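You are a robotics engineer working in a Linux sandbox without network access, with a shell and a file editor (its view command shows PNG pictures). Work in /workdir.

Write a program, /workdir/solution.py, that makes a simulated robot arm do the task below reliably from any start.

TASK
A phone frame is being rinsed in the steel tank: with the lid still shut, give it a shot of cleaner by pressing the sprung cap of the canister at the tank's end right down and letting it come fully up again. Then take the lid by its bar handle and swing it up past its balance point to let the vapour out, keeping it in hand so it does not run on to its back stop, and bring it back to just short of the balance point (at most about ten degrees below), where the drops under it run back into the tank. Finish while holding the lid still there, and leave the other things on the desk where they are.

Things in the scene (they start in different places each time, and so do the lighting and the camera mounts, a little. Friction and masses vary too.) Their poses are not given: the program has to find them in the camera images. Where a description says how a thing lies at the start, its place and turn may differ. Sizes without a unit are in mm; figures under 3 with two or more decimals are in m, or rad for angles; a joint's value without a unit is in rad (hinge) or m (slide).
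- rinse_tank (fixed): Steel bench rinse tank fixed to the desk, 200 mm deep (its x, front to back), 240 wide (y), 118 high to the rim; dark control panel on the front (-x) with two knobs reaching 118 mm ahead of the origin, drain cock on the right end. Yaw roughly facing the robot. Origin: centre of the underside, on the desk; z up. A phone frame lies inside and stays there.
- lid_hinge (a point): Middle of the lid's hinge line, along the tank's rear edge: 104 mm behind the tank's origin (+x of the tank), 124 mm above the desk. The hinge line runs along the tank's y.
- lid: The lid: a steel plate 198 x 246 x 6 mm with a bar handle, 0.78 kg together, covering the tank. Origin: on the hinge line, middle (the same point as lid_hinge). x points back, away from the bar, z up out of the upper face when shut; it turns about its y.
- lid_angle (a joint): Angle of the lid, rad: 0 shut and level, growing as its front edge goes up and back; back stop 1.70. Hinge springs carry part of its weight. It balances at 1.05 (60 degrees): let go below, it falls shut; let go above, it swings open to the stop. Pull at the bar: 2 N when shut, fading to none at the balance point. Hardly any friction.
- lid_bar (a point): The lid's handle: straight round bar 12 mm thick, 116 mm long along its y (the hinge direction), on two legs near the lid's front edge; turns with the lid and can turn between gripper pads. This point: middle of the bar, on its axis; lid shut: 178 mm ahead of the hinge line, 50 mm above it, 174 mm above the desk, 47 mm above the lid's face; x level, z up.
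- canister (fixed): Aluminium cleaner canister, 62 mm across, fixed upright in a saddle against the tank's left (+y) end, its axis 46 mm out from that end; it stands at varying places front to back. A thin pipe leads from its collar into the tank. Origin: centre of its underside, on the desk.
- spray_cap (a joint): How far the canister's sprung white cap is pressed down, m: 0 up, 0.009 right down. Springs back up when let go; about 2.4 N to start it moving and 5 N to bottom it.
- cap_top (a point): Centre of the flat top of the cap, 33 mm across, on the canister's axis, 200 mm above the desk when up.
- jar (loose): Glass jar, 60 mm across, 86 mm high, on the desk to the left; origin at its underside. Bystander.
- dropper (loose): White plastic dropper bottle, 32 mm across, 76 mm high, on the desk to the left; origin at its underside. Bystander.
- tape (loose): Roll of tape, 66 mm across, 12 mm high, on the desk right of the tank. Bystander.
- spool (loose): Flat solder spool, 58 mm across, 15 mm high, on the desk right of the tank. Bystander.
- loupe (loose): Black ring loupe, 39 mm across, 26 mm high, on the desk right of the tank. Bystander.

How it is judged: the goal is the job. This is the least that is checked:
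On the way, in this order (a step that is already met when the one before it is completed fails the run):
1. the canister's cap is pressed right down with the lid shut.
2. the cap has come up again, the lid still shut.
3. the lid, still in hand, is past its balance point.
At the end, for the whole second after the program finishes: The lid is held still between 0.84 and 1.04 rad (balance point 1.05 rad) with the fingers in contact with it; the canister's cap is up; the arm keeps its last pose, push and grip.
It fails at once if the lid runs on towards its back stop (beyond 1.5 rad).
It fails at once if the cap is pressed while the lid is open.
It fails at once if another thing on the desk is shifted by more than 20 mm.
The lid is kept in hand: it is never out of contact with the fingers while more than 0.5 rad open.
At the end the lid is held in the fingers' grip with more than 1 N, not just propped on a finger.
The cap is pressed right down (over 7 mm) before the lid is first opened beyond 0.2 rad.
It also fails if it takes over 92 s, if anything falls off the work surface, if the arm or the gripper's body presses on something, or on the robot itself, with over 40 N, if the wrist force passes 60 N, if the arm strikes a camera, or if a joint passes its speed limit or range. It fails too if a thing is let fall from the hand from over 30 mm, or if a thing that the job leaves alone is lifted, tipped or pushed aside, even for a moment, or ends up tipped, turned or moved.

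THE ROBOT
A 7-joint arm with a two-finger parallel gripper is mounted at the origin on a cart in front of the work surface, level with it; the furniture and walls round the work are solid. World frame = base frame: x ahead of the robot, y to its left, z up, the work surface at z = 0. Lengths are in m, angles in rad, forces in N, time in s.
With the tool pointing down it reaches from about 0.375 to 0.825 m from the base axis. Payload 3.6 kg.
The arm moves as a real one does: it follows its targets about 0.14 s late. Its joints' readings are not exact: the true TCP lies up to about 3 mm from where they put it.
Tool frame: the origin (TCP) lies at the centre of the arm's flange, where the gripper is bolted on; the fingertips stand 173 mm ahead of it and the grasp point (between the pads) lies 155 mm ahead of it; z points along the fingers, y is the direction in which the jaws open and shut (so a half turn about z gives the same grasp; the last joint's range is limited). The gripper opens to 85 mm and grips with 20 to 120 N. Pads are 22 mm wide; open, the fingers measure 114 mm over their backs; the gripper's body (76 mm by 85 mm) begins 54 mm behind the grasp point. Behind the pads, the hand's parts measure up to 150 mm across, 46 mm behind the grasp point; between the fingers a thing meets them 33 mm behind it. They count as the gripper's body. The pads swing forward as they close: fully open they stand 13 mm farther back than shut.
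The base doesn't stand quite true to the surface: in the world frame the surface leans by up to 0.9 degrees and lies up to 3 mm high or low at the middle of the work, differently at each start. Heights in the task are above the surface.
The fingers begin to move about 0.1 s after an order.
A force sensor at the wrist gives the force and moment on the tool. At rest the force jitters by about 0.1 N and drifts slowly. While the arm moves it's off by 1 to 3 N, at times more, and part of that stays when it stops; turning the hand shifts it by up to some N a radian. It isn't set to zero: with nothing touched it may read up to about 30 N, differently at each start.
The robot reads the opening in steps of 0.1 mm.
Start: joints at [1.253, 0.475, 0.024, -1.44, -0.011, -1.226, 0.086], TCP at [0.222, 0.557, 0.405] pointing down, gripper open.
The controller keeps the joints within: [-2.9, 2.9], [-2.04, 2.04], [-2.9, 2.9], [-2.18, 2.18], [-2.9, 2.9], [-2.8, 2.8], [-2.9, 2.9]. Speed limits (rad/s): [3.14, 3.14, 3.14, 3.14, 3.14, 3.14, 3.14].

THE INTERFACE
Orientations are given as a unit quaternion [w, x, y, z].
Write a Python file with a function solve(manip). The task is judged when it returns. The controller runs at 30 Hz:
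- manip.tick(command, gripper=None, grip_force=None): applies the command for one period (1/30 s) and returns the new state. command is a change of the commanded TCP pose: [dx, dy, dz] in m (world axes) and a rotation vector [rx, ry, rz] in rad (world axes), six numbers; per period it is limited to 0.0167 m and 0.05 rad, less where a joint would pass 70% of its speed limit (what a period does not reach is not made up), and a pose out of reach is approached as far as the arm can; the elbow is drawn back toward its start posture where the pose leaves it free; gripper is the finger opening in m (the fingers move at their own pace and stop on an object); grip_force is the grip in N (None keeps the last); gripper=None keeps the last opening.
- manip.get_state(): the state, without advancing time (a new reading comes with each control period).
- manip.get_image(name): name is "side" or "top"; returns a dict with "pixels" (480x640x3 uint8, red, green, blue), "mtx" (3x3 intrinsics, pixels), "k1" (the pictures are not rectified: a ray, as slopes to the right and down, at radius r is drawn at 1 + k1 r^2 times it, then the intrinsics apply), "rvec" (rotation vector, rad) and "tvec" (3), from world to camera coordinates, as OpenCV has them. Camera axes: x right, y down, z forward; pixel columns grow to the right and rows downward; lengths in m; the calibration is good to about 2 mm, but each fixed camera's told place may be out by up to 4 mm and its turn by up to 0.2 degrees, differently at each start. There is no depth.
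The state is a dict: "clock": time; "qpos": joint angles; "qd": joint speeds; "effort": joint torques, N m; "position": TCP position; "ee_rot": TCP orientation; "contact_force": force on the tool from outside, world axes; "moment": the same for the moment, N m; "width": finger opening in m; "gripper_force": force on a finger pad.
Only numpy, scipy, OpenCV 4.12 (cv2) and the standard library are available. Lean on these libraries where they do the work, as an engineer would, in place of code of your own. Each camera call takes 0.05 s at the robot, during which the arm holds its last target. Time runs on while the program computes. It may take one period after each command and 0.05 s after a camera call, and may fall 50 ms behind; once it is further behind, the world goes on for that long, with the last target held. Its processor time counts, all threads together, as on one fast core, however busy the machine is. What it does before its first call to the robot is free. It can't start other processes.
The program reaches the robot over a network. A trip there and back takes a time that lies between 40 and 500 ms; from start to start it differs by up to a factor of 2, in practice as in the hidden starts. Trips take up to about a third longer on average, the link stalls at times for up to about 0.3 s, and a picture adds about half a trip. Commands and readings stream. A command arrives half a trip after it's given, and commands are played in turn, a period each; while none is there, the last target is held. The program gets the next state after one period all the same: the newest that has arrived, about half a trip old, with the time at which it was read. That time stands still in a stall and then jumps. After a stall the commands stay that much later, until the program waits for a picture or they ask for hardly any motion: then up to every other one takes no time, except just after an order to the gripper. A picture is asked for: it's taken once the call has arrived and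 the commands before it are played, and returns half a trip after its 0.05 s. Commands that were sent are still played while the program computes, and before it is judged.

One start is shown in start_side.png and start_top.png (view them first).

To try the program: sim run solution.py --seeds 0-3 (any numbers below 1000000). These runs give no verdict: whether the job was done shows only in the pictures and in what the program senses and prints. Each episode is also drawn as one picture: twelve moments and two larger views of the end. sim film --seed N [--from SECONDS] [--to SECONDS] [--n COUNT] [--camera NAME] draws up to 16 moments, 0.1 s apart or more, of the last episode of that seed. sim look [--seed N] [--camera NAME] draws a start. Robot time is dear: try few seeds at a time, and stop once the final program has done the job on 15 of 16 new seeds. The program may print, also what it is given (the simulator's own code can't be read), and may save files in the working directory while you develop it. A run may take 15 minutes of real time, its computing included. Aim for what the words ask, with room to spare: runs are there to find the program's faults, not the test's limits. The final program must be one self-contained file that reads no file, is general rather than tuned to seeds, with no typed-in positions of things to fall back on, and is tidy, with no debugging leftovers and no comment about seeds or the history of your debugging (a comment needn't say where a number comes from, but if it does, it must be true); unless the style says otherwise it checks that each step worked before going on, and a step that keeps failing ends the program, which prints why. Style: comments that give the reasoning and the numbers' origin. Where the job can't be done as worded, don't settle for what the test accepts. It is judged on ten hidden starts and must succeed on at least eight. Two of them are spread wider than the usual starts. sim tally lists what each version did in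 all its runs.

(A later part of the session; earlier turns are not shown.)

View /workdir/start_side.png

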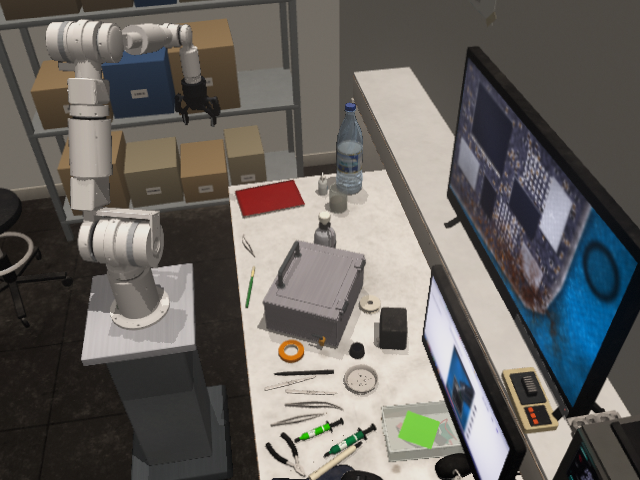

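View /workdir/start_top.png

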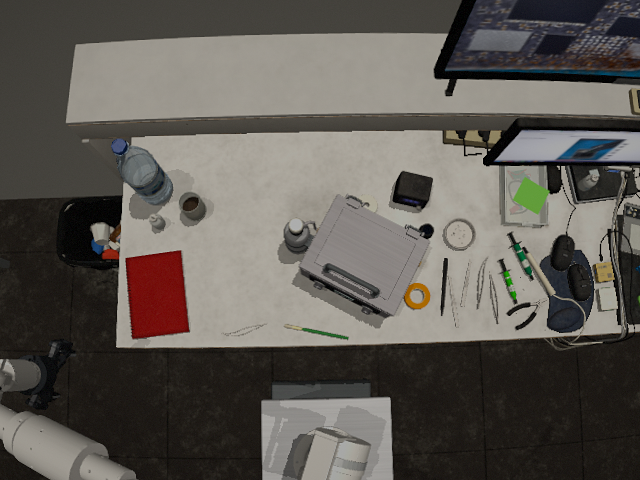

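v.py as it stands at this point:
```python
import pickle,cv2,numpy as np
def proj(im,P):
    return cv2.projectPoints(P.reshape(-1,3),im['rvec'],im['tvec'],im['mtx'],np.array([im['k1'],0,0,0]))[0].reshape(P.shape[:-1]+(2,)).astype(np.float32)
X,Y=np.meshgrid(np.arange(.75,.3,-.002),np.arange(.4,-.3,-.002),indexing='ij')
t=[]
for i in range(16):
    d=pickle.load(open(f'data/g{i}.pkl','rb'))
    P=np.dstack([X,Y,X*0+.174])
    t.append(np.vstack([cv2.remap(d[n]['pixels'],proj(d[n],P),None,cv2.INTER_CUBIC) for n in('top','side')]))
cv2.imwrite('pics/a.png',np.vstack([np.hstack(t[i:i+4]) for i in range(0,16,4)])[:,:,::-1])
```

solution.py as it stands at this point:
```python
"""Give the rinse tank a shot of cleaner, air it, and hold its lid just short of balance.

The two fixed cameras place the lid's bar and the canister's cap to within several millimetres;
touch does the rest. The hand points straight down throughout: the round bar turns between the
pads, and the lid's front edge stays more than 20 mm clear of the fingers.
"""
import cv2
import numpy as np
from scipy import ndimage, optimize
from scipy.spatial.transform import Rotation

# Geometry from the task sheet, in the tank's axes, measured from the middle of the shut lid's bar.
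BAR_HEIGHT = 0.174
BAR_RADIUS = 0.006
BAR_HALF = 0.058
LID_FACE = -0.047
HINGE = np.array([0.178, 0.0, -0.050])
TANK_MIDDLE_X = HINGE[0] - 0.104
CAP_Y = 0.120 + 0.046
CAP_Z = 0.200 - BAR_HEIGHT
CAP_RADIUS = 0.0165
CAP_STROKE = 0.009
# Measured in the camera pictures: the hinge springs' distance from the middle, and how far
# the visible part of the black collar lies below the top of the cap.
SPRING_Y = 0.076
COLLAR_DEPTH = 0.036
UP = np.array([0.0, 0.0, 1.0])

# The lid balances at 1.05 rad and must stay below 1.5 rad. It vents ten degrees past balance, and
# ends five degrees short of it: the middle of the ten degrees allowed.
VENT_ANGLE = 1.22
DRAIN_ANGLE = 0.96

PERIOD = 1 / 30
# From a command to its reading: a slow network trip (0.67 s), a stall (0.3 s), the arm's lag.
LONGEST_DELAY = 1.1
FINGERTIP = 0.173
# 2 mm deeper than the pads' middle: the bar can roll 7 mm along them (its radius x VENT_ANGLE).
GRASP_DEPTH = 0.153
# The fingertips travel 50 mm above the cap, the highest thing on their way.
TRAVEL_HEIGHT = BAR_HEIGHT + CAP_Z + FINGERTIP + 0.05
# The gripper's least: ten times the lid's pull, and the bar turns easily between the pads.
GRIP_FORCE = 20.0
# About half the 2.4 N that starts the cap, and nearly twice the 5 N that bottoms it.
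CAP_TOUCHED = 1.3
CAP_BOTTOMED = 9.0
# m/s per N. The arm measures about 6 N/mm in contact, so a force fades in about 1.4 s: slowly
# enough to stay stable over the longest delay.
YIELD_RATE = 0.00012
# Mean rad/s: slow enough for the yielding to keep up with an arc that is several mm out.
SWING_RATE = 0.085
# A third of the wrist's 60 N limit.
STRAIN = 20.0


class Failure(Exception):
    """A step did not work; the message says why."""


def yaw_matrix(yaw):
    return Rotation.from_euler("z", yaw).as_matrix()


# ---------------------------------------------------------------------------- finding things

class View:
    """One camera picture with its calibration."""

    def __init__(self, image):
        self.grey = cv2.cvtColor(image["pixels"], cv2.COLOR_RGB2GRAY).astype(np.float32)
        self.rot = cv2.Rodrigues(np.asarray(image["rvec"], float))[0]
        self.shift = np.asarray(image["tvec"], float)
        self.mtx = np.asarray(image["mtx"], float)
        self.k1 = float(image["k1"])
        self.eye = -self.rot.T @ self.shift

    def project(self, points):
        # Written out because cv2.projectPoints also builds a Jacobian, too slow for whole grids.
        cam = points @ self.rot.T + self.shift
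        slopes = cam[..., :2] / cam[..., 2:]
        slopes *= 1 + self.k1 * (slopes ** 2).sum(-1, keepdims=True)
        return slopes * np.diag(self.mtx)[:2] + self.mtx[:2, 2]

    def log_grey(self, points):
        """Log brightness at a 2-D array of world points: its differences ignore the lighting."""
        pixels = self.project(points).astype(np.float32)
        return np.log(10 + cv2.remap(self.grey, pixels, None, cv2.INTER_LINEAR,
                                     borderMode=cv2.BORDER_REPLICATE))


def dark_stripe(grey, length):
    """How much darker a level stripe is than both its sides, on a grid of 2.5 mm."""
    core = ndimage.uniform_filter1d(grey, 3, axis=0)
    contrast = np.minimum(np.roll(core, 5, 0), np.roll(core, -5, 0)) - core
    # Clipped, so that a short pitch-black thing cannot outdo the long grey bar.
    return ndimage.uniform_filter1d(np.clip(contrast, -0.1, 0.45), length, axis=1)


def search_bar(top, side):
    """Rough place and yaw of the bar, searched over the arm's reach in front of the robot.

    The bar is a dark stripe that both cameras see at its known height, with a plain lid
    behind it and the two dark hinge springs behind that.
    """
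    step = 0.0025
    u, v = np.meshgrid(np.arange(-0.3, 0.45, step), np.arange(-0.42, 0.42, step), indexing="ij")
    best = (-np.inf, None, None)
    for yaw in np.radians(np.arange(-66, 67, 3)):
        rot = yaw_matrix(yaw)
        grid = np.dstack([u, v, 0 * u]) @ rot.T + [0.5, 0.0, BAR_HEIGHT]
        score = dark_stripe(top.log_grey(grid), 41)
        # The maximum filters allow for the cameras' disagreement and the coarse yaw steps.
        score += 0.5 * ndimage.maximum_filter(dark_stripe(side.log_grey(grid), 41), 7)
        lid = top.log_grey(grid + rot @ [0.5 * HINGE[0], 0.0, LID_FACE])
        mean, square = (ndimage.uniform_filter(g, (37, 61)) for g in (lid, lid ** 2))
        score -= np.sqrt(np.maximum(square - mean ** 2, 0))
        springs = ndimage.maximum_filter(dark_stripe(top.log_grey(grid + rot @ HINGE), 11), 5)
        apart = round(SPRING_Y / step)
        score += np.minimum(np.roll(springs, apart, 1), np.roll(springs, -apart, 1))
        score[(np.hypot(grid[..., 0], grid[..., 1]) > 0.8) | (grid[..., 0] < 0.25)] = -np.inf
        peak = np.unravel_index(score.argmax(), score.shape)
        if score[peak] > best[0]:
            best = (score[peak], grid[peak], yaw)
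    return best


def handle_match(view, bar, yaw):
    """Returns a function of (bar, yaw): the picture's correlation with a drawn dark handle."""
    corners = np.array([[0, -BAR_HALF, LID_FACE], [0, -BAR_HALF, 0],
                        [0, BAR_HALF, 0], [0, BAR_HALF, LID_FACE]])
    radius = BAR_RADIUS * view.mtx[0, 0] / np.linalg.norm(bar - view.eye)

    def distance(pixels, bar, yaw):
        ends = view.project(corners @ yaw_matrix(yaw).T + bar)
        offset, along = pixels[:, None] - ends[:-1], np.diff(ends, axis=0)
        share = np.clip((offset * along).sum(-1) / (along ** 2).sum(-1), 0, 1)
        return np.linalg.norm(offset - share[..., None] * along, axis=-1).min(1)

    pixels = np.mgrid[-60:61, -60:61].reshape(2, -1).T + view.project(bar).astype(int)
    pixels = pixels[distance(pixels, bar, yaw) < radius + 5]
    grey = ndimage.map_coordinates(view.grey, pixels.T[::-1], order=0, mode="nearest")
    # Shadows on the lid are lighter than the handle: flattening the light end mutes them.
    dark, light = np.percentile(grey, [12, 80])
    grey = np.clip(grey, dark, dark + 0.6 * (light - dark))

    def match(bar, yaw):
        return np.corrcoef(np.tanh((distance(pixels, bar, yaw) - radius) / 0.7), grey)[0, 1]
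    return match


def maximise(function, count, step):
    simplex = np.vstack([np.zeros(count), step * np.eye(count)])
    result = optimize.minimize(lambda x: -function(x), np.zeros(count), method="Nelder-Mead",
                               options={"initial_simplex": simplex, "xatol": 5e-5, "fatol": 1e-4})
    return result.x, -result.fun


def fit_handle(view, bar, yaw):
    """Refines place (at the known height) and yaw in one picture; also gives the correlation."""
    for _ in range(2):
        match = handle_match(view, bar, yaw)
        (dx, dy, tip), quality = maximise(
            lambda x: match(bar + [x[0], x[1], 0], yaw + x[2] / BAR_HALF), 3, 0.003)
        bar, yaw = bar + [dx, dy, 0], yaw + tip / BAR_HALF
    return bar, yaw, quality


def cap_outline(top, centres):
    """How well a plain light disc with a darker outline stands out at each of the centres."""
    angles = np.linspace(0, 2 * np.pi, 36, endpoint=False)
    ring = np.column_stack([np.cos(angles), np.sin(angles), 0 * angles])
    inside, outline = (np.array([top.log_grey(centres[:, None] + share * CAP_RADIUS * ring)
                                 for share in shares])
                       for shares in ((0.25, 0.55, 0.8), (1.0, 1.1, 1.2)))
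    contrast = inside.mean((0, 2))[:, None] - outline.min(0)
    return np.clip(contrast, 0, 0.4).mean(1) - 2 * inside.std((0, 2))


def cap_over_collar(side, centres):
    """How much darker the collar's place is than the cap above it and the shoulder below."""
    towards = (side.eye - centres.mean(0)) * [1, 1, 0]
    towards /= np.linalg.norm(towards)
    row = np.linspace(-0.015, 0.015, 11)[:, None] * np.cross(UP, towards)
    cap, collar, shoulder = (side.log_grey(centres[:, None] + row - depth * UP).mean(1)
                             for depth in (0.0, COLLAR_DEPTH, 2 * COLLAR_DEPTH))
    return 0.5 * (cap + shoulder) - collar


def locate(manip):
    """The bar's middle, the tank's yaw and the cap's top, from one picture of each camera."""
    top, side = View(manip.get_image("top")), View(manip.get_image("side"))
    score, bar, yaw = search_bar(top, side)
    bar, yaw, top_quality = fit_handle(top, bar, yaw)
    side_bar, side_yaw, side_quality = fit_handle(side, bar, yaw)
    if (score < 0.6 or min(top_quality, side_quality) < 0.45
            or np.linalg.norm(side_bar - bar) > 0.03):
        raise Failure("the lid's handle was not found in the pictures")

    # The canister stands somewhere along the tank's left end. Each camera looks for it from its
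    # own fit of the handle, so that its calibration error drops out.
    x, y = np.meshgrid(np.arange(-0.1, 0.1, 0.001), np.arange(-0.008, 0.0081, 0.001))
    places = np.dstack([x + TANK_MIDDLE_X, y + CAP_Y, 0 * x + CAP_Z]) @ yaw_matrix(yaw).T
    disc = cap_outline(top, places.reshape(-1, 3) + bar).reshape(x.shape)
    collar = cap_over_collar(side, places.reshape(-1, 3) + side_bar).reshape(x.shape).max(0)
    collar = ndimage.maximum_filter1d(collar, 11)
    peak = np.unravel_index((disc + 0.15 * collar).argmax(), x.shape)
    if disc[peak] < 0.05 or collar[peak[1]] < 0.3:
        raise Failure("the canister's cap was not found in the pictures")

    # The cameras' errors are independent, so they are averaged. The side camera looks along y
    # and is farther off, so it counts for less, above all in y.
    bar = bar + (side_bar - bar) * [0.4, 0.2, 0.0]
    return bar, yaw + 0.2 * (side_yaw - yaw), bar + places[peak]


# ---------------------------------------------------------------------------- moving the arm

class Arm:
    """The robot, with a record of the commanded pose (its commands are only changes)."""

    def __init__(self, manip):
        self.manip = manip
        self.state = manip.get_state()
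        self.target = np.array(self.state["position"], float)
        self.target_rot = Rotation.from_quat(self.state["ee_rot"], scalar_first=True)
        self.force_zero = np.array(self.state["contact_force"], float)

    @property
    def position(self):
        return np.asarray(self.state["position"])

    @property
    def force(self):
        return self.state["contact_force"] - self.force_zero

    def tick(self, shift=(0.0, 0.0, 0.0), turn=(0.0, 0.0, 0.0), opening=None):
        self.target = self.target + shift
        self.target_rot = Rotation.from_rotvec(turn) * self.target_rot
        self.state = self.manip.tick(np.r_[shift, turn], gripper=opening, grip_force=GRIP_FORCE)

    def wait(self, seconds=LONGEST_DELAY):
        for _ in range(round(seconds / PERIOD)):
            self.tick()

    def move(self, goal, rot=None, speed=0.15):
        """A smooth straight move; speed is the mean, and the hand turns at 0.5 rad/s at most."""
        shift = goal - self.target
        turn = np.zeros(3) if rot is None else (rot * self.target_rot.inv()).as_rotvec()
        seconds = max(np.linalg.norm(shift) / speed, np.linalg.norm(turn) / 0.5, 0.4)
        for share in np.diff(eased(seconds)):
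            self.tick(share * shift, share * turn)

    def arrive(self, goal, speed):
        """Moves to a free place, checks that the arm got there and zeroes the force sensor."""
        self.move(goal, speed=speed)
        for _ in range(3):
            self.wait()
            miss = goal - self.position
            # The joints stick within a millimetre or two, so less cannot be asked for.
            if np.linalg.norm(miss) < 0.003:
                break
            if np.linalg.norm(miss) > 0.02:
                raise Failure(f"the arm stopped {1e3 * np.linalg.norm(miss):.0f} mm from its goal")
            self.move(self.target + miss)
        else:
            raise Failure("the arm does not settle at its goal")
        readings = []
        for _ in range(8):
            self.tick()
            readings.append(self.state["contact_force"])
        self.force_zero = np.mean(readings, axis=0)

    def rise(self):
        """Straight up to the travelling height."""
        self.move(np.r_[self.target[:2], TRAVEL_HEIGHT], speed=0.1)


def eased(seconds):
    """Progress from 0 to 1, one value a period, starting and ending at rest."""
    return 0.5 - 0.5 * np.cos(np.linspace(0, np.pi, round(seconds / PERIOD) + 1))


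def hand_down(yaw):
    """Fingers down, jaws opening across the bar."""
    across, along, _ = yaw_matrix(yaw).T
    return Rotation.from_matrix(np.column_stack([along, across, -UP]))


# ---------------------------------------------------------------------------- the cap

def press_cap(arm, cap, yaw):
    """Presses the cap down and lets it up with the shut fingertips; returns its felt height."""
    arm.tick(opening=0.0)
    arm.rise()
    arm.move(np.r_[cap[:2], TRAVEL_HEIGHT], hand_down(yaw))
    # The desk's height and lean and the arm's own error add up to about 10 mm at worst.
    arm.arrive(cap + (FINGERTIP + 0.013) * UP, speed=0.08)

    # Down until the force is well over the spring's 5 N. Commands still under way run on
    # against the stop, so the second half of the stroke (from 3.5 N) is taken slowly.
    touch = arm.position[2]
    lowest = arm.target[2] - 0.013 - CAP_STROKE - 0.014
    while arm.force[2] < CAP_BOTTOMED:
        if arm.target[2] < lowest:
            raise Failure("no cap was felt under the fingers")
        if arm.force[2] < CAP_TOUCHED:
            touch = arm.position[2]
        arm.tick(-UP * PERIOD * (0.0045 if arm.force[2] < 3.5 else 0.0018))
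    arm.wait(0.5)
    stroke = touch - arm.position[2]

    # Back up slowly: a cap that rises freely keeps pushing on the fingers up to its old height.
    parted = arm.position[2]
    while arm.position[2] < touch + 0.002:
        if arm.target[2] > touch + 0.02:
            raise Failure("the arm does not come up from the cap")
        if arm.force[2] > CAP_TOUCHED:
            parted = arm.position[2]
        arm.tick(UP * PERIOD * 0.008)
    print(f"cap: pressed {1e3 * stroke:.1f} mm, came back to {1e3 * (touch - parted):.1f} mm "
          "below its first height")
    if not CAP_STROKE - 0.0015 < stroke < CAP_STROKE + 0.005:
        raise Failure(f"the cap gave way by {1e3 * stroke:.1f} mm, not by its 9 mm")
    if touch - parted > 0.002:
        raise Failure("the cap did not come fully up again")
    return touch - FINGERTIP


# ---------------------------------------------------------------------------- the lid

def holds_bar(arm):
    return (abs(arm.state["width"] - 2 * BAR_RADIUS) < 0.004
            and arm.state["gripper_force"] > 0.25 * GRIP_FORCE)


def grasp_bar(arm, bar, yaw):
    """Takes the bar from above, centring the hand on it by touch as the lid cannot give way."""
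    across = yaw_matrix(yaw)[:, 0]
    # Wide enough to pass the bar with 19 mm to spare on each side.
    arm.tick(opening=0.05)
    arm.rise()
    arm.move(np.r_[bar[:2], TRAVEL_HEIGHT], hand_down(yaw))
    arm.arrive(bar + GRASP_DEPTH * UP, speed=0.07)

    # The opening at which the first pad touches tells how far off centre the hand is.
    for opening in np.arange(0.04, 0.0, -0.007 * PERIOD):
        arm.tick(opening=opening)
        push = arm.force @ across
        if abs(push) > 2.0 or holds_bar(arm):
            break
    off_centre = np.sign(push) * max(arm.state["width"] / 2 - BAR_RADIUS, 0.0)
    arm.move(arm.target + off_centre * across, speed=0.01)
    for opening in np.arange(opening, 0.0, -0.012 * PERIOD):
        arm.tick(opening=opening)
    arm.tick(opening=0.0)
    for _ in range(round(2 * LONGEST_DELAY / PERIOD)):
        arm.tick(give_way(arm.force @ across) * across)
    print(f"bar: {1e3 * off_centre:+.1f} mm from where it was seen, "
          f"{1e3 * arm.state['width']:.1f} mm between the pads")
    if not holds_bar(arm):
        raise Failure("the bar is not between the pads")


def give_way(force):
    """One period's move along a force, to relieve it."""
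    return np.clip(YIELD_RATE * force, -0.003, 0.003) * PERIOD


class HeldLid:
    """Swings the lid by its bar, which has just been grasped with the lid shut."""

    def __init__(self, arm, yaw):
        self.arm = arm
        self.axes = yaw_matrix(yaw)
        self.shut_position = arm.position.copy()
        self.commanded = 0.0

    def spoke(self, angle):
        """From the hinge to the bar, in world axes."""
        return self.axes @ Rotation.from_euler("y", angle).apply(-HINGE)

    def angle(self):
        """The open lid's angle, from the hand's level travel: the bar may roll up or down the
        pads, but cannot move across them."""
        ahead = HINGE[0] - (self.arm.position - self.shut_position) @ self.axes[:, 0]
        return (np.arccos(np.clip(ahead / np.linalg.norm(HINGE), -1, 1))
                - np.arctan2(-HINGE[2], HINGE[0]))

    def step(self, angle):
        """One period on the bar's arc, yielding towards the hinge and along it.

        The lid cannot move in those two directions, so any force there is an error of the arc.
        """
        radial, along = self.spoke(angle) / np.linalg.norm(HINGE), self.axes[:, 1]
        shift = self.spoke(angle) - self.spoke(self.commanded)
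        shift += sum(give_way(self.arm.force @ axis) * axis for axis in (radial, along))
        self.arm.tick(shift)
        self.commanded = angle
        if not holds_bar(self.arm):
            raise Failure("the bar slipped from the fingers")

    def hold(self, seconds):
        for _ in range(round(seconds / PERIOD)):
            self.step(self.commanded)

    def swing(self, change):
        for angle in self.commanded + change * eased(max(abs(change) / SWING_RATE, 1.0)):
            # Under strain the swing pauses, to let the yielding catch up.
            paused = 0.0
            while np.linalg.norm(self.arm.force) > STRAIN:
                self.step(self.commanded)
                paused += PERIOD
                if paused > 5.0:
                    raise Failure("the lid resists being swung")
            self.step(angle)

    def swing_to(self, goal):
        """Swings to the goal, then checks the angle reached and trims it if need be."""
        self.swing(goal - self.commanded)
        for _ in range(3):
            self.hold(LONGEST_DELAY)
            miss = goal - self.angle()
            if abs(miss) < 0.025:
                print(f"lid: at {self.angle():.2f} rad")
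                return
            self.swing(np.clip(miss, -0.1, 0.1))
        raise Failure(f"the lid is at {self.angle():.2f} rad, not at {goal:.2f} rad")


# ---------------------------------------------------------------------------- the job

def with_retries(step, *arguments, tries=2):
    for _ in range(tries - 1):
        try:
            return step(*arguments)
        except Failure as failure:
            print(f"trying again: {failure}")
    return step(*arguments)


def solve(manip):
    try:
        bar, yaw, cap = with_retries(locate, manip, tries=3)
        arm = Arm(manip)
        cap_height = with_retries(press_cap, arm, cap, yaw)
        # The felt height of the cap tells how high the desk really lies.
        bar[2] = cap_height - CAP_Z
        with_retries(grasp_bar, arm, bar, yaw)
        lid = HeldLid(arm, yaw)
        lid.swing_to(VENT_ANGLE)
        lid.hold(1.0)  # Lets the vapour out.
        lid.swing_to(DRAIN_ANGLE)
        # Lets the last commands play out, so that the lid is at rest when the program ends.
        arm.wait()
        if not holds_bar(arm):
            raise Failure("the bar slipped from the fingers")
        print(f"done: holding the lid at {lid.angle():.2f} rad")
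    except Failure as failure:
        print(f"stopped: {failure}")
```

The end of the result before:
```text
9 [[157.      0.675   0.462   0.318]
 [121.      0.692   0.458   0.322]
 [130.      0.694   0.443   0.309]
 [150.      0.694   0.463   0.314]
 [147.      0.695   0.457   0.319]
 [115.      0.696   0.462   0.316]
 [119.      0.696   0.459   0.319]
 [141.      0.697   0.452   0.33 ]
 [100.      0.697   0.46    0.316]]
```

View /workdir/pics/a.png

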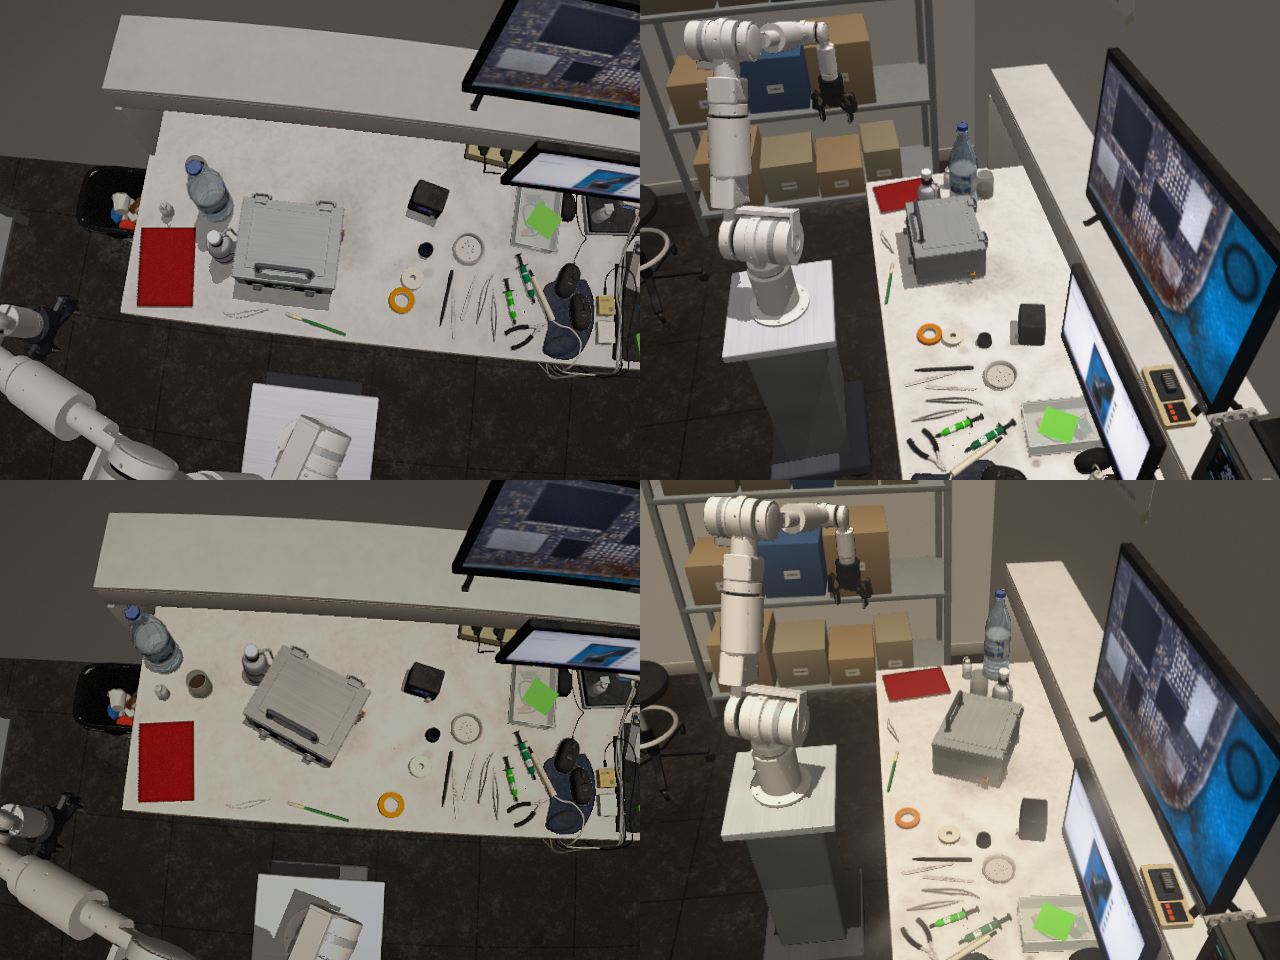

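```bash
cd /workdir; python3 - <<'E'
import pickle; from solution import *
L=pickle.load(open('looks.pkl','rb'))
X,Y=np.meshgrid(np.arange(.9,.22,-.004),np.arange(.65,-.45,-.004),indexing='ij'); P=np.dstack([X,Y,0*X+.1]); t=[]
for s,d in L.items():
    im=cv2.remap(d['top']['pixels'],View(d['top']).project(P).astype('f'),None,cv2.INTER_LINEAR); cv2.putText(im,str(s),(5,15),0,.5,(255,255,0)); t.append(im)
cv2.imwrite('pics/a.png',np.vstack([np.hstack(t[i:i+6]) for i in range(0,60,6)])[:,:,::-1])
E
```

View /workdir/pics/a.png

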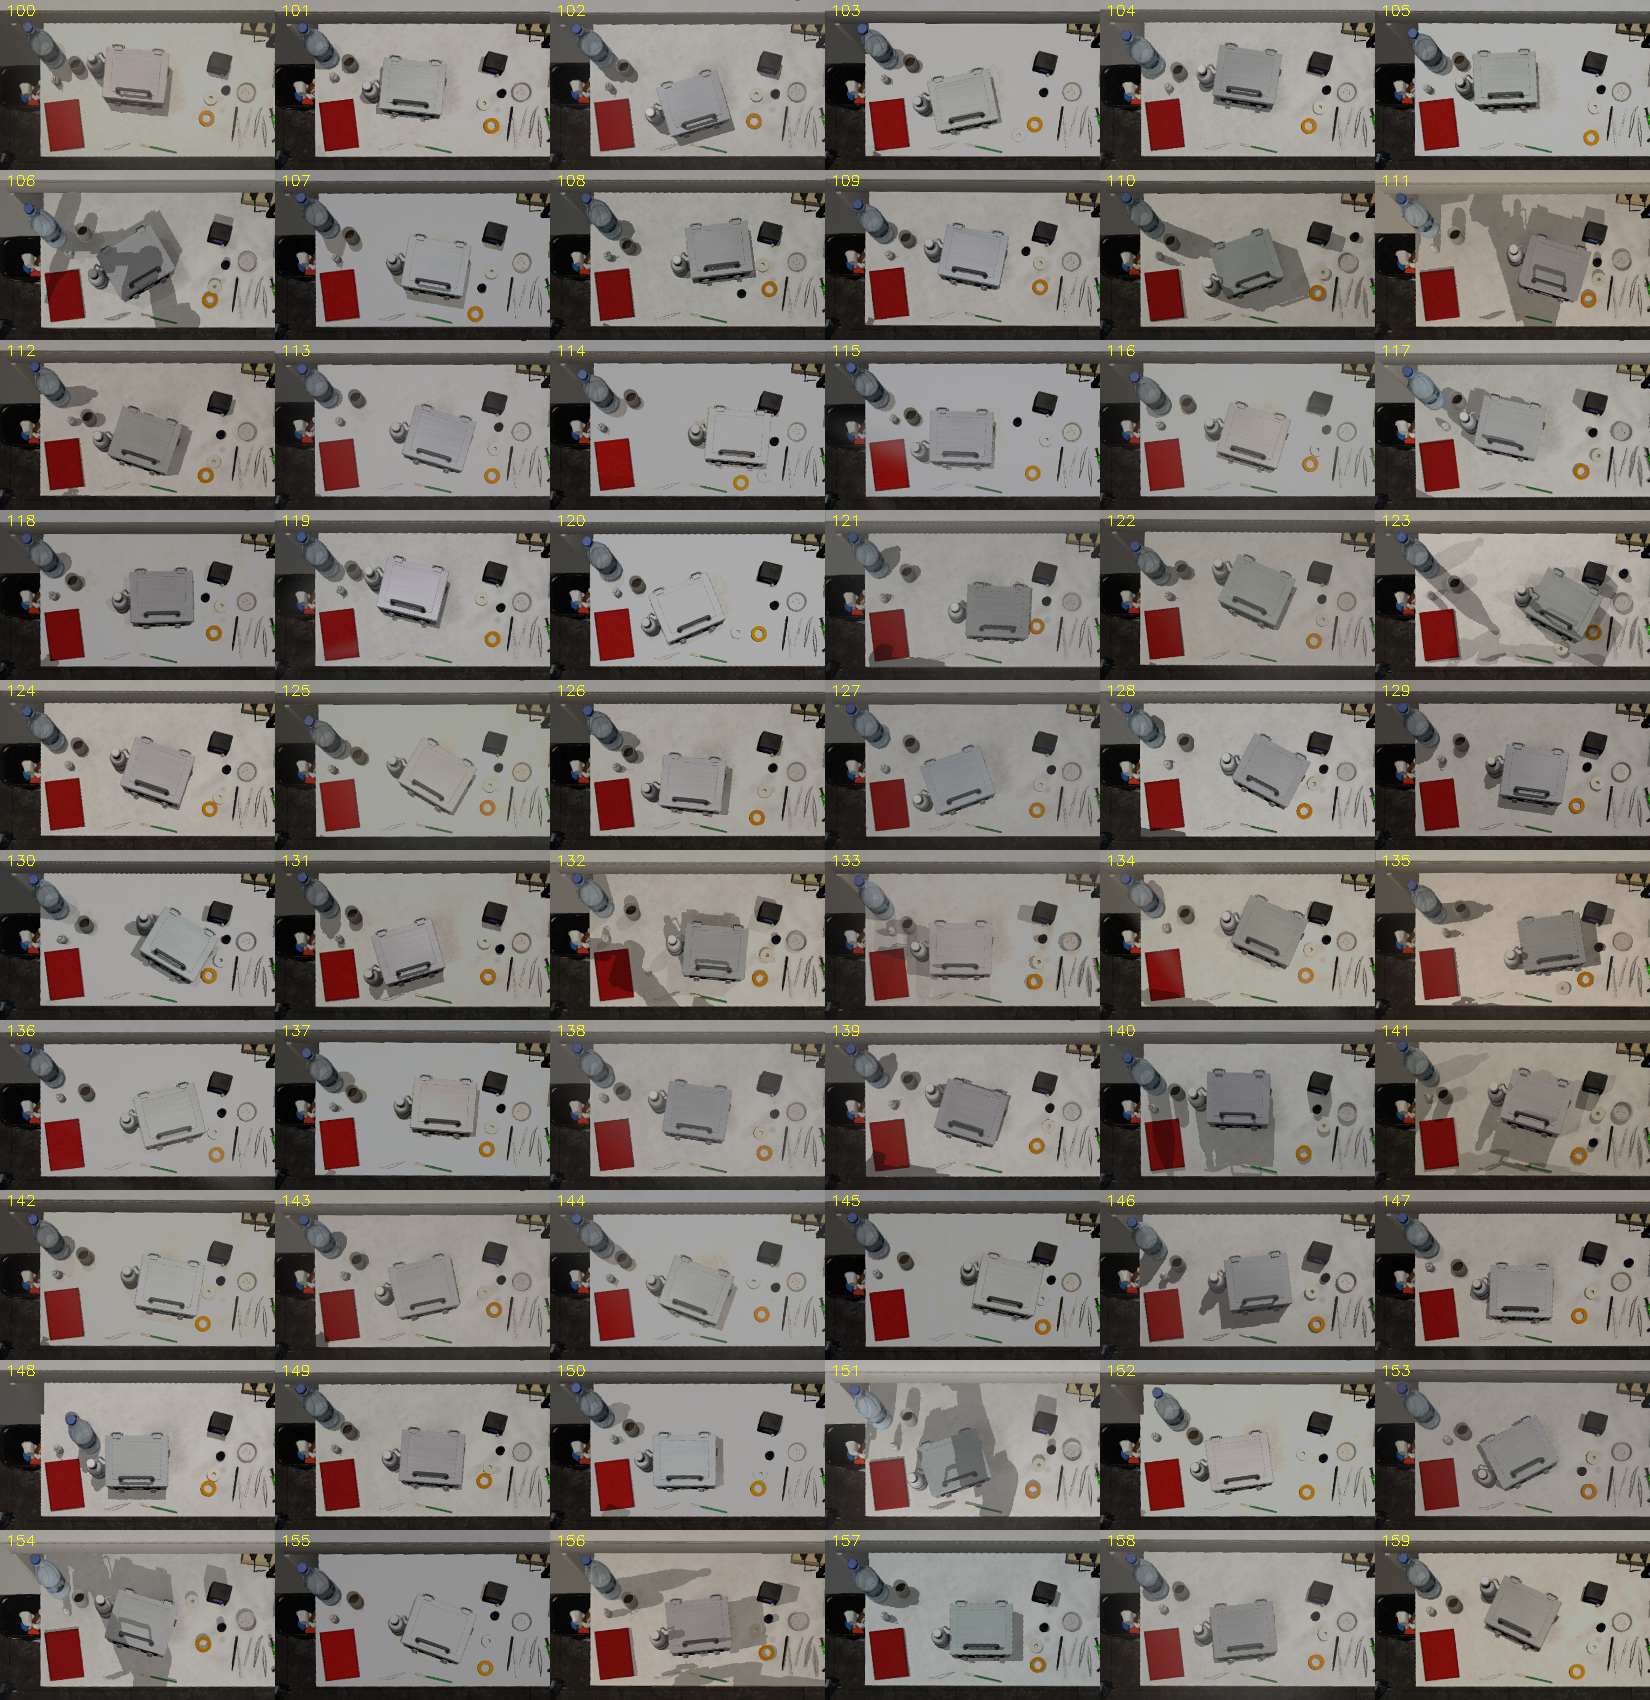

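```bash
cd /workdir; python3 - <<'E'
s=open('solution.py').read()
def rep(a,b):
    global s
    assert s.count(a)==1,a
    s=s.replace(a,b)
def between(a,b,new):
    global s
    i=s.index(a); j=s.index(b,i) if b else len(s); s=s[:i]+new+s[j:]
between('The two fixed cameras place','"""\nimport','''The two fixed cameras place the lid's bar and the canister's cap to within several millimetres;
touch does the rest. The hand does not turn with the lid, as the round bar turns between the pads.
It points straight down, except that it leans towards the robot where its knuckles would
otherwise meet the shelf that overhangs the back of the desk.
''')
between('# Measured in the camera pictures','UP =','''# Measured in the camera pictures: the hinge springs' distance from the middle, how far below the
# cap's top the side camera's line of sight to the black collar cuts the canister's axis, and the
# height of the shelf's top.
SPRING_Y = 0.076
COLLAR_DEPTH = 0.036
SHELF_HEIGHT = 0.385
''')
between('# The lid balances','PERIOD =','''# The lid vents ten degrees past balance, or down to four where the shelf leaves no more room. It
# ends five degrees short of balance: the middle of the ten degrees allowed.
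BALANCE = 1.05
VENT_ANGLES = np.linspace(1.22, 1.12, 11)
DRAIN_ANGLE = 0.96

''')
between('# 2 mm deeper','# The gripper\'s least','''# 20 mm in from the fingertips: the bar can roll up to 10 mm along the pads (its radius times the
# angle it turns between them).
GRASP_DEPTH = 0.153
# The nearly shut hand's outline, estimated from the pictures: a finger's thickness at its tip, and
# the corners of fingertip, finger joint, knuckle and body as (half size across the jaws, half
# size along the bar, distance behind the fingertips).
TIP_THICKNESS = 0.007
HAND_OUTLINE = np.array([[0.014, 0.011, 0.0], [0.034, 0.019, 0.048],
                         [0.066, 0.019, 0.088], [0.043, 0.038, 0.072]])
# Covers the cameras' and the arm's errors.
SHELF_MARGIN = 0.015
# Up to 28 degrees, which leaves about 10 mm between the near finger and the open lid's front edge.
LEANS = np.linspace(0.0, 0.49, 15)
# TCP heights for travelling: over the 0.32 m water bottle on the left of the desk, and over the
# cap, the highest thing on the tank.
ABOVE_BOTTLE = 0.36 + FINGERTIP
ABOVE_TANK = 0.25 + FINGERTIP
''')
rep('''STRAIN = 20.0
''','''STRAIN = 20.0
# Twice the lid's 2 N pull and the sensor's 3 N error together.
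BLOCKED = 10.0
''')
rep('''class Failure''','''class Failure''')
rep('''def locate(manip):
    """The bar's middle, the tank's yaw and the cap's top, from one picture of each camera."""''','''def shelf_front(view, bar):
    """World x of the shelf's edge: the long line where its dark front meets its light top."""
    x, y = np.meshgrid(bar[0] + np.arange(0.1, 0.45, 0.001), bar[1] + np.linspace(-0.2, 0.35, 40))
    grey = view.log_grey(np.dstack([x, y, 0 * x + SHELF_HEIGHT]))
    step = np.percentile(ndimage.gaussian_filter1d(grey, 3, axis=1, order=1), 30, axis=0)
    if step.max() < 0.008:
        raise Failure("the shelf's edge was not found in the pictures")
    return x[0, step.argmax()]


def locate(manip):
    """The bar's middle, the tank's yaw, the cap's top and the x of the shelf's front."""''')
rep('''    bar = bar + (side_bar - bar) * [0.4, 0.2, 0.0]
    return bar, yaw + 0.2 * (side_yaw - yaw), bar + places[peak]
''','''    shelf = 0.6 * shelf_front(top, bar) + 0.4 * shelf_front(side, side_bar)
    bar = bar + (side_bar - bar) * [0.4, 0.2, 0.0]
    return bar, yaw + 0.2 * (side_yaw - yaw), bar + places[peak], shelf


# ---------------------------------------------------------------------------- clearing the shelf

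def hand_axes(yaw, lean):
    """Columns: across the jaws, along the bar, and from the fingertips back to the wrist."""
    return Rotation.from_euler("ZY", [yaw, -lean]).as_matrix()


def hand_rotation(yaw, lean):
    across, along, back = hand_axes(yaw, lean).T
    return Rotation.from_matrix(np.column_stack([along, across, -back]))


def hand_front(yaw, lean):
    """How far the hand reaches beyond the middle of its fingertips, towards the shelf."""
    across, along, back = hand_axes(yaw, lean)[0]
    return (HAND_OUTLINE @ [across, abs(along), back]).max()


def spoke(yaw, angle):
    """From the hinge to the bar, in world axes, with the lid open by the angle."""
    return Rotation.from_euler("ZY", [yaw, angle]).apply(-HINGE)


def plan_press(cap, yaw, shelf):
    """The least lean at which the hand clears the shelf over the cap."""
    room = shelf - SHELF_MARGIN - cap[0] - TIP_THICKNESS
    return next((lean for lean in LEANS if hand_front(yaw, lean) < room), LEANS[-1])


def plan_swing(bar, yaw, shelf):
    """The widest vent angle, and the least lean for it, at which hand and bar clear the shelf."""
    bar_front = BAR_RADIUS + BAR_HALF * abs(np.sin(yaw))
    for angle in VENT_ANGLES:
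        room = shelf - SHELF_MARGIN - (bar + spoke(yaw, angle) - spoke(yaw, 0.0))[0]
        for lean in LEANS:
            tips = -(FINGERTIP - GRASP_DEPTH) * hand_axes(yaw, lean)[0, 2]
            if max(tips + hand_front(yaw, lean), bar_front) < room:
                return angle, lean
    # No room for the whole margin: the swing still backs off if it feels the shelf.
    return VENT_ANGLES[-1], LEANS[-1]
''')
rep('''    def rise(self):
        """Straight up to the travelling height."""
        self.move(np.r_[self.target[:2], TRAVEL_HEIGHT], speed=0.1)
''','''    def travel(self, goal, rot, height):
        """Straight up to the height, then level to above the goal."""
        self.move(np.r_[self.target[:2], height], speed=0.12)
        self.move(np.r_[goal[:2], height], rot)
''')
between('def hand_down','# ------','')
between('def press_cap','    # Down until','''def press_cap(arm, cap, yaw, lean):
    """Presses the cap down and lets it up with the shut fingertips; returns its felt height."""
    across, _, back = hand_axes(yaw, lean).T
    # A leaning hand presses with the near finger's outer edge, so that is aimed at the cap.
    to_tcp = FINGERTIP * back + (TIP_THICKNESS * across if lean > 0 else 0.0)
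    # The desk's height and lean and the arm's own error add up to about 10 mm at worst.
    gap = 0.013
    arm.tick(opening=0.0)
    arm.travel(cap + to_tcp, hand_rotation(yaw, lean), ABOVE_BOTTLE)
    arm.arrive(cap + to_tcp + gap * UP, speed=0.09)

''')
rep("arm.target[2] - 0.013 - CAP_STROKE - 0.014","arm.target[2] - 2 * gap - CAP_STROKE")
rep("return touch - FINGERTIP","return touch - to_tcp[2]")
between("    # Wide enough to pass","    arm.arrive(bar",'''    arm.travel(bar, hand_rotation(yaw, 0.0), ABOVE_TANK)
    # Wide enough to pass the bar with 19 mm to spare on each side.
    wide = 0.05
    arm.tick(opening=wide)
    arm.wait(0.5)
''')
rep('''    if not holds_bar(arm):
        raise Failure("the bar is not between''','''    if not holds_bar(arm):
        arm.tick(opening=wide)
        arm.wait()
        raise Failure("the bar is not between''')
between('class HeldLid','# ------','''class HeldLid:
    """Swings the lid by its bar, which the upright hand has just grasped with the lid shut."""

    def __init__(self, arm, yaw, full_lean):
        self.arm, self.yaw, self.full_lean = arm, yaw, full_lean
        self.along = yaw_matrix(yaw)[:, 1]
        self.hinge = self.pads()[0] - spoke(yaw, 0.0)
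        self.commanded = 0.0
        self.widest = 0.0

    def pads(self):
        """The point where the bar was grasped and the fingers' direction, as the arm reads them."""
        fingers = Rotation.from_quat(self.arm.state["ee_rot"], scalar_first=True).apply(UP)
        return self.arm.position + GRASP_DEPTH * fingers, fingers

    def angle(self):
        """The lid's angle. The bar may roll along the pads but cannot move across them, so it
        lies where the fingers' line meets its circle round the hinge."""
        point, fingers = self.pads()
        point, fingers = (np.array([point - self.hinge, fingers]) @ yaw_matrix(self.yaw))[:, ::2]
        nearest = point - (point @ fingers) * fingers
        x, z = nearest - np.sqrt(max(HINGE @ HINGE - nearest @ nearest, 0.0)) * fingers
        return np.arctan2(z, -x) - np.arctan2(-HINGE[2], HINGE[0])

    def lean(self, angle):
        """Grows smoothly as the lid opens, and is complete well before the shelf is near."""
        return self.full_lean * np.sin(0.5 * np.pi * min(angle / 0.9, 1.0)) ** 2

    def tcp(self, angle):
        return spoke(self.yaw, angle) + GRASP_DEPTH * hand_axes(self.yaw, self.lean(angle))[:, 2]

    def step(self, angle):
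        """One period on the bar's arc, yielding towards the hinge and along it.

        The lid cannot move in those two directions, so any force there is an error of the arc.
        """
        radial = spoke(self.yaw, angle) / np.linalg.norm(HINGE)
        shift = self.tcp(angle) - self.tcp(self.commanded)
        shift += sum(give_way(self.arm.force @ axis) * axis for axis in (radial, self.along))
        self.arm.tick(shift, (self.lean(self.commanded) - self.lean(angle)) * self.along)
        self.commanded = angle
        self.widest = max(self.widest, self.angle())
        if not holds_bar(self.arm):
            raise Failure("the bar slipped from the fingers")

    def hold(self, seconds):
        for _ in range(round(seconds / PERIOD)):
            self.step(self.commanded)

    def swing(self, change):
        """Swings by the given angle; backs off and returns False if something is in the way."""
        for angle in self.commanded + change * eased(max(abs(change) / SWING_RATE, 1.0)):
            forward = np.sign(change) * np.cross(self.along, spoke(self.yaw, angle))
            if self.arm.force @ forward < -BLOCKED * np.linalg.norm(forward):
                print(f"lid: blocked at {self.angle():.2f} rad")
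                for back in np.linspace(self.commanded, self.angle() - 0.02 * np.sign(change), 8):
                    self.step(back)
                return False
            # Under strain the swing pauses, to let the yielding catch up.
            paused = 0.0
            while np.linalg.norm(self.arm.force) > STRAIN:
                self.step(self.commanded)
                paused += PERIOD
                if paused > 5.0:
                    raise Failure("the lid resists being swung")
            self.step(angle)
        return True

    def swing_to(self, goal):
        """Swings to the goal, then trims the angle reached if need be."""
        change = goal - self.commanded
        for _ in range(3):
            free = self.swing(change)
            self.hold(LONGEST_DELAY)
            change = np.clip(goal - self.angle(), -0.1, 0.1)
            if not free or abs(change) < 0.02:
                return


''')
between('def solve',None,'''def solve(manip):
    try:
        bar, yaw, cap, shelf = with_retries(locate, manip, tries=3)
        press_lean = plan_press(cap, yaw, shelf)
        vent_angle, swing_lean = plan_swing(bar, yaw, shelf)
        print(f"plan: hand leans {press_lean:.2f} rad at the cap and {swing_lean:.2f} rad at the "
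              f"lid, which vents at {vent_angle:.2f} rad")

        arm = Arm(manip)
        cap_height = with_retries(press_cap, arm, cap, yaw, press_lean)
        # The felt height of the cap tells how high the desk really lies.
        bar[2] = cap_height - CAP_Z
        with_retries(grasp_bar, arm, bar, yaw)

        lid = HeldLid(arm, yaw, swing_lean)
        lid.swing_to(vent_angle)
        # The desk's lean and the arm's error make the angle uncertain by about 0.03 rad.
        if lid.widest < BALANCE + 0.03:
            raise Failure(f"the lid opened only to {lid.widest:.2f} rad")
        lid.hold(1.0)  # Lets the vapour out.
        lid.swing_to(DRAIN_ANGLE)

        # Lets the last commands play out, so that the lid is at rest when the program ends.
        arm.wait()
        if not holds_bar(arm) or abs(lid.angle() - DRAIN_ANGLE) > 0.05:
            raise Failure(f"the lid is not held just short of balance ({lid.angle():.2f} rad)")
        print(f"done: vented at {lid.widest:.2f} rad, holding at {lid.angle():.2f} rad")
    except Failure as failure:
        print(f"stopped: {failure}")
''')
open('solution.py','w').write(s)
E
cat > lk3.py <<'E'
import pickle,solution; from solution import *
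L=pickle.load(open('looks.pkl','rb'))
for i in range(16): L[i]=pickle.load(open(f'data/g{i}.pkl','rb'))
class M:
    def __init__(s,d): s.d=d
    def get_image(s,n): return s.d[n]
rows=[]
for s,d in L.items():
    bar,yaw,cap,sh=locate(M(d)); st=[]
    for n in('top','side'):
        view=View(d[n]); x, y = np.meshgrid(bar[0] + np.arange(0.1, 0.45, 0.001), bar[1] + np.linspace(-0.2, 0.35, 40))
        step = np.percentile(ndimage.gaussian_filter1d(view.log_grey(np.dstack([x, y, 0 * x + SHELF_HEIGHT])), 3, axis=1, order=1), 30, axis=0)
        st+=[x[0,step.argmax()],step.max(),step[abs(x[0]-x[0,step.argmax()])>.012].max()]
    rows.append([s,bar[0],np.degrees(yaw),cap[0],sh,plan_press(cap,yaw,sh),*plan_swing(bar,yaw,sh),*st])
np.set_printoptions(suppress=True,linewidth=200,threshold=9999); r=np.array(rows); print(r[np.argsort(r[:,1])].round(3))
E
python3 lk3.py
```

```text
[[126.      0.413  -5.795   0.456   0.722   0.      1.22    0.      0.722   0.068   0.01    0.723   0.075   0.009]
 [102.      0.414  16.861   0.439   0.72    0.      1.22    0.      0.718   0.055   0.003   0.721   0.061   0.004]
 [147.      0.417  -2.034   0.507   0.72    0.      1.22    0.      0.723   0.075   0.008   0.716   0.071   0.007]
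 [152.      0.418   8.115   0.456   0.718   0.      1.22    0.      0.718   0.063   0.012   0.718   0.075   0.009]
 [151.      0.419  18.421   0.414   0.702   0.      1.22    0.      0.721   0.019   0.005   0.713   0.02    0.019]
 [132.      0.419  -4.88    0.521   0.719   0.      1.22    0.      0.72    0.044   0.009   0.716   0.045   0.007]
 [148.      0.419  -0.106   0.469   0.72    0.      1.22    0.      0.721   0.067   0.004   0.718   0.069   0.006]
 [121.      0.419  -2.258   0.492   0.719   0.      1.22    0.      0.719   0.043   0.007   0.718   0.052   0.009]
 [131.      0.42   16.577   0.393   0.718   0.      1.22    0.      0.72    0.077   0.007   0.716   0.081   0.011]
 [  0.      0.421  18.961   0.39    0.719   0.      1.22    0.      0.718   0.057   0.008   0.718   0.068   0.008]
 [150.      0.422   0.427   0.496   0.719   0.      1.22    0.      0.719   0.067   0.017   0.717   0.078   0.016]
 [158.      0.422   5.841   0.487   0.723   0.      1.22    0.      0.725   0.052   0.004   0.719   0.073   0.007]
 [103.      0.424  11.736   0.48    0.722   0.      1.22    0.      0.722   0.074   0.013   0.722   0.074   0.013]
 [157.      0.427  -0.363   0.47    0.723   0.      1.22    0.      0.725   0.063   0.009   0.722   0.071   0.009]
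 [  9.      0.427 -33.809   0.57    0.727   0.      1.22    0.      0.728   0.047   0.007   0.727   0.051   0.006]
 [144.      0.427 -19.827   0.523   0.717   0.      1.22    0.      0.718   0.054   0.006   0.715   0.074   0.008]
 [112.      0.428 -17.793   0.498   0.724   0.      1.22    0.      0.724   0.061   0.009   0.724   0.061   0.011]
 [ 15.      0.428 -13.801   0.533   0.721   0.      1.22    0.      0.721   0.059   0.006   0.72    0.087   0.014]
 [  4.      0.429  -4.217   0.461   0.722   0.      1.22    0.      0.722   0.066   0.014   0.722   0.081   0.015]
 [133.      0.429  -0.295   0.498   0.722   0.      1.22    0.      0.721   0.054   0.007   0.721   0.073   0.008]
 [  8.      0.429  -1.195   0.526   0.725   0.      1.22    0.      0.724   0.065   0.014   0.725   0.068   0.01 ]
 [127.      0.429  19.824   0.412   0.718   0.      1.22    0.      0.717   0.054   0.007   0.719   0.062   0.007]
 [155.      0.434 -19.222   0.522   0.717   0.      1.22    0.      0.719   0.072   0.016   0.717   0.083   0.015]
 [113.      0.434 -16.211   0.534   0.718   0.      1.22    0.      0.718   0.066   0.009   0.717   0.081   0.011]
 [149.      0.434  -4.797   0.503   0.719   0.      1.22    0.      0.717   0.07    0.01    0.721   0.067   0.006]
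 [115.      0.436  -2.123   0.455   0.719   0.      1.22    0.      0.72    0.071   0.012   0.717   0.075   0.009]
 [111.      0.436 -16.337   0.559   0.718   0.      1.22    0.      0.716   0.024   0.004   0.719   0.025   0.018]
 [114.      0.439  -5.427   0.522   0.721   0.      1.22    0.      0.721   0.065   0.012   0.72    0.074   0.013]
 [120.      0.44   22.542   0.438   0.72    0.      1.22    0.      0.721   0.072   0.01    0.72    0.079   0.007]
 [107.      0.44   -9.909   0.525   0.718   0.      1.22    0.      0.719   0.071   0.008   0.717   0.081   0.012]
 [143.      0.441  11.978   0.481   0.717   0.      1.22    0.      0.715   0.05    0.009   0.721   0.061   0.012]
 [ 12.      0.441 -35.265   0.575   0.718   0.      1.22    0.      0.721   0.073   0.008   0.715   0.076   0.012]
 [142.      0.441  -9.912   0.553   0.721   0.      1.22    0.      0.724   0.072   0.008   0.717   0.076   0.009]
 [  2.      0.443 -11.423   0.545   0.726   0.      1.22    0.      0.727   0.068   0.013   0.725   0.07    0.011]
 [156.      0.444   5.907   0.463   0.723   0.      1.22    0.      0.723   0.046   0.009   0.722   0.048   0.006]
 [136.      0.445  13.818   0.492   0.72    0.      1.22    0.      0.719   0.069   0.012   0.72    0.075   0.009]
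 [145.      0.445 -11.803   0.57    0.719   0.      1.22    0.      0.72    0.072   0.009   0.719   0.067   0.008]
 [116.      0.445 -16.161   0.55    0.722   0.      1.22    0.      0.721   0.06    0.005   0.724   0.083   0.013]
 [129.      0.447  -8.366   0.553   0.718   0.      1.22    0.      0.723   0.073   0.007   0.713   0.067   0.006]
 [  5.      0.448  -1.506   0.556   0.731   0.      1.22    0.      0.73    0.06    0.006   0.734   0.081   0.01 ]
 [ 11.      0.448 -24.41    0.543   0.717   0.      1.22    0.      0.714   0.069   0.007   0.721   0.067   0.007]
 [ 13.      0.453  19.562   0.462   0.719   0.      1.22    0.      0.72    0.05    0.01    0.718   0.06    0.012]
 [125.      0.454 -30.404   0.558   0.719   0.      1.22    0.      0.716   0.061   0.007   0.722   0.089   0.013]
 [123.      0.456 -28.331   0.561   0.722   0.      1.22    0.      0.721   0.06    0.005   0.726   0.071   0.006]
 [130.      0.457 -30.512   0.61    0.723   0.      1.22    0.      0.724   0.075   0.011   0.723   0.084   0.014]
 [135.      0.457   8.35    0.467   0.725   0.      1.22    0.      0.723   0.057   0.009   0.726   0.06    0.01 ]
 [146.      0.457   6.394   0.534   0.721   0.      1.22    0.      0.719   0.059   0.004   0.723   0.079   0.007]
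 [110.      0.458  19.276   0.437   0.723   0.      1.22    0.      0.719   0.073   0.006   0.728   0.073   0.007]
 [154.      0.46  -16.136   0.595   0.717   0.      1.22    0.      0.719   0.024   0.005   0.715   0.024   0.005]
 [139.      0.46  -16.687   0.601   0.718   0.      1.22    0.      0.716   0.056   0.009   0.72    0.069   0.012]
 [138.      0.461  -8.137   0.576   0.721   0.      1.22    0.      0.721   0.046   0.006   0.719   0.065   0.01 ]
 [124.      0.462 -18.264   0.586   0.722   0.      1.22    0.      0.723   0.069   0.008   0.72    0.073   0.009]
 [153.      0.463  27.123   0.429   0.721   0.      1.22    0.      0.724   0.052   0.009   0.716   0.065   0.011]
 [106.      0.465  30.521   0.47    0.718   0.      1.22    0.      0.715   0.039   0.006   0.721   0.042   0.007]
 [128.      0.471 -27.952   0.565   0.719   0.      1.22    0.      0.721   0.054   0.011   0.717   0.06    0.013]
 [  3.      0.472 -16.493   0.604   0.726   0.      1.22    0.      0.729   0.053   0.006   0.723   0.059   0.006]
 [118.      0.475   0.89    0.533   0.717   0.      1.22    0.07    0.718   0.064   0.013   0.717   0.076   0.013]
 [  6.      0.476  -7.987   0.566   0.723   0.      1.22    0.      0.722   0.065   0.013   0.725   0.076   0.008]
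 [101.      0.478  -6.022   0.537   0.721   0.      1.22    0.07    0.72    0.077   0.008   0.721   0.084   0.01 ]
 [117.      0.479 -12.264   0.571   0.718   0.      1.22    0.07    0.715   0.046   0.01    0.723   0.047   0.008]
 [137.      0.482  -4.879   0.553   0.725   0.      1.22    0.035   0.727   0.07    0.012   0.723   0.069   0.008]
 [109.      0.482 -10.829   0.581   0.725   0.      1.22    0.035   0.727   0.065   0.01    0.721   0.07    0.011]
 [  1.      0.488  19.876   0.475   0.727   0.      1.22    0.      0.724   0.066   0.005   0.729   0.072   0.008]
 [ 14.      0.491  -5.475   0.529   0.727   0.      1.22    0.14    0.728   0.049   0.005   0.724   0.062   0.007]
 [141.      0.498 -15.807   0.606   0.723   0.      1.22    0.245   0.727   0.055   0.004   0.716   0.054   0.004]
 [ 10.      0.499  -2.212   0.584   0.727   0.      1.22    0.245   0.732   0.074   0.009   0.721   0.073   0.008]
 [159.      0.5   -24.891   0.666   0.722   0.42    1.22    0.175   0.72    0.073   0.011   0.722   0.072   0.006]
 [  7.      0.503 -19.75    0.603   0.722   0.      1.22    0.28    0.723   0.072   0.01    0.719   0.068   0.008]
 [108.      0.504   6.976   0.52    0.72    0.      1.22    0.385   0.722   0.069   0.01    0.717   0.072   0.009]
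 [134.      0.506 -23.249   0.607   0.716   0.      1.22    0.35    0.717   0.053   0.009   0.715   0.065   0.01 ]
 [105.      0.507   2.385   0.555   0.723   0.      1.22    0.385   0.724   0.075   0.009   0.723   0.086   0.014]
 [122.      0.507 -23.865   0.655   0.724   0.28    1.22    0.245   0.728   0.055   0.006   0.718   0.07    0.011]
 [119.      0.507 -13.838   0.627   0.72    0.      1.22    0.385   0.723   0.066   0.006   0.718   0.074   0.008]
 [140.      0.51   -1.196   0.586   0.719   0.      1.22    0.455   0.72    0.06    0.006   0.719   0.061   0.002]
 [100.      0.522  -6.229   0.641   0.72    0.14    1.17    0.49    0.72    0.062   0.005   0.72    0.088   0.011]
 [104.      0.523  -8.593   0.595   0.719   0.      1.16    0.49    0.722   0.055   0.003   0.717   0.064   0.004]]
```

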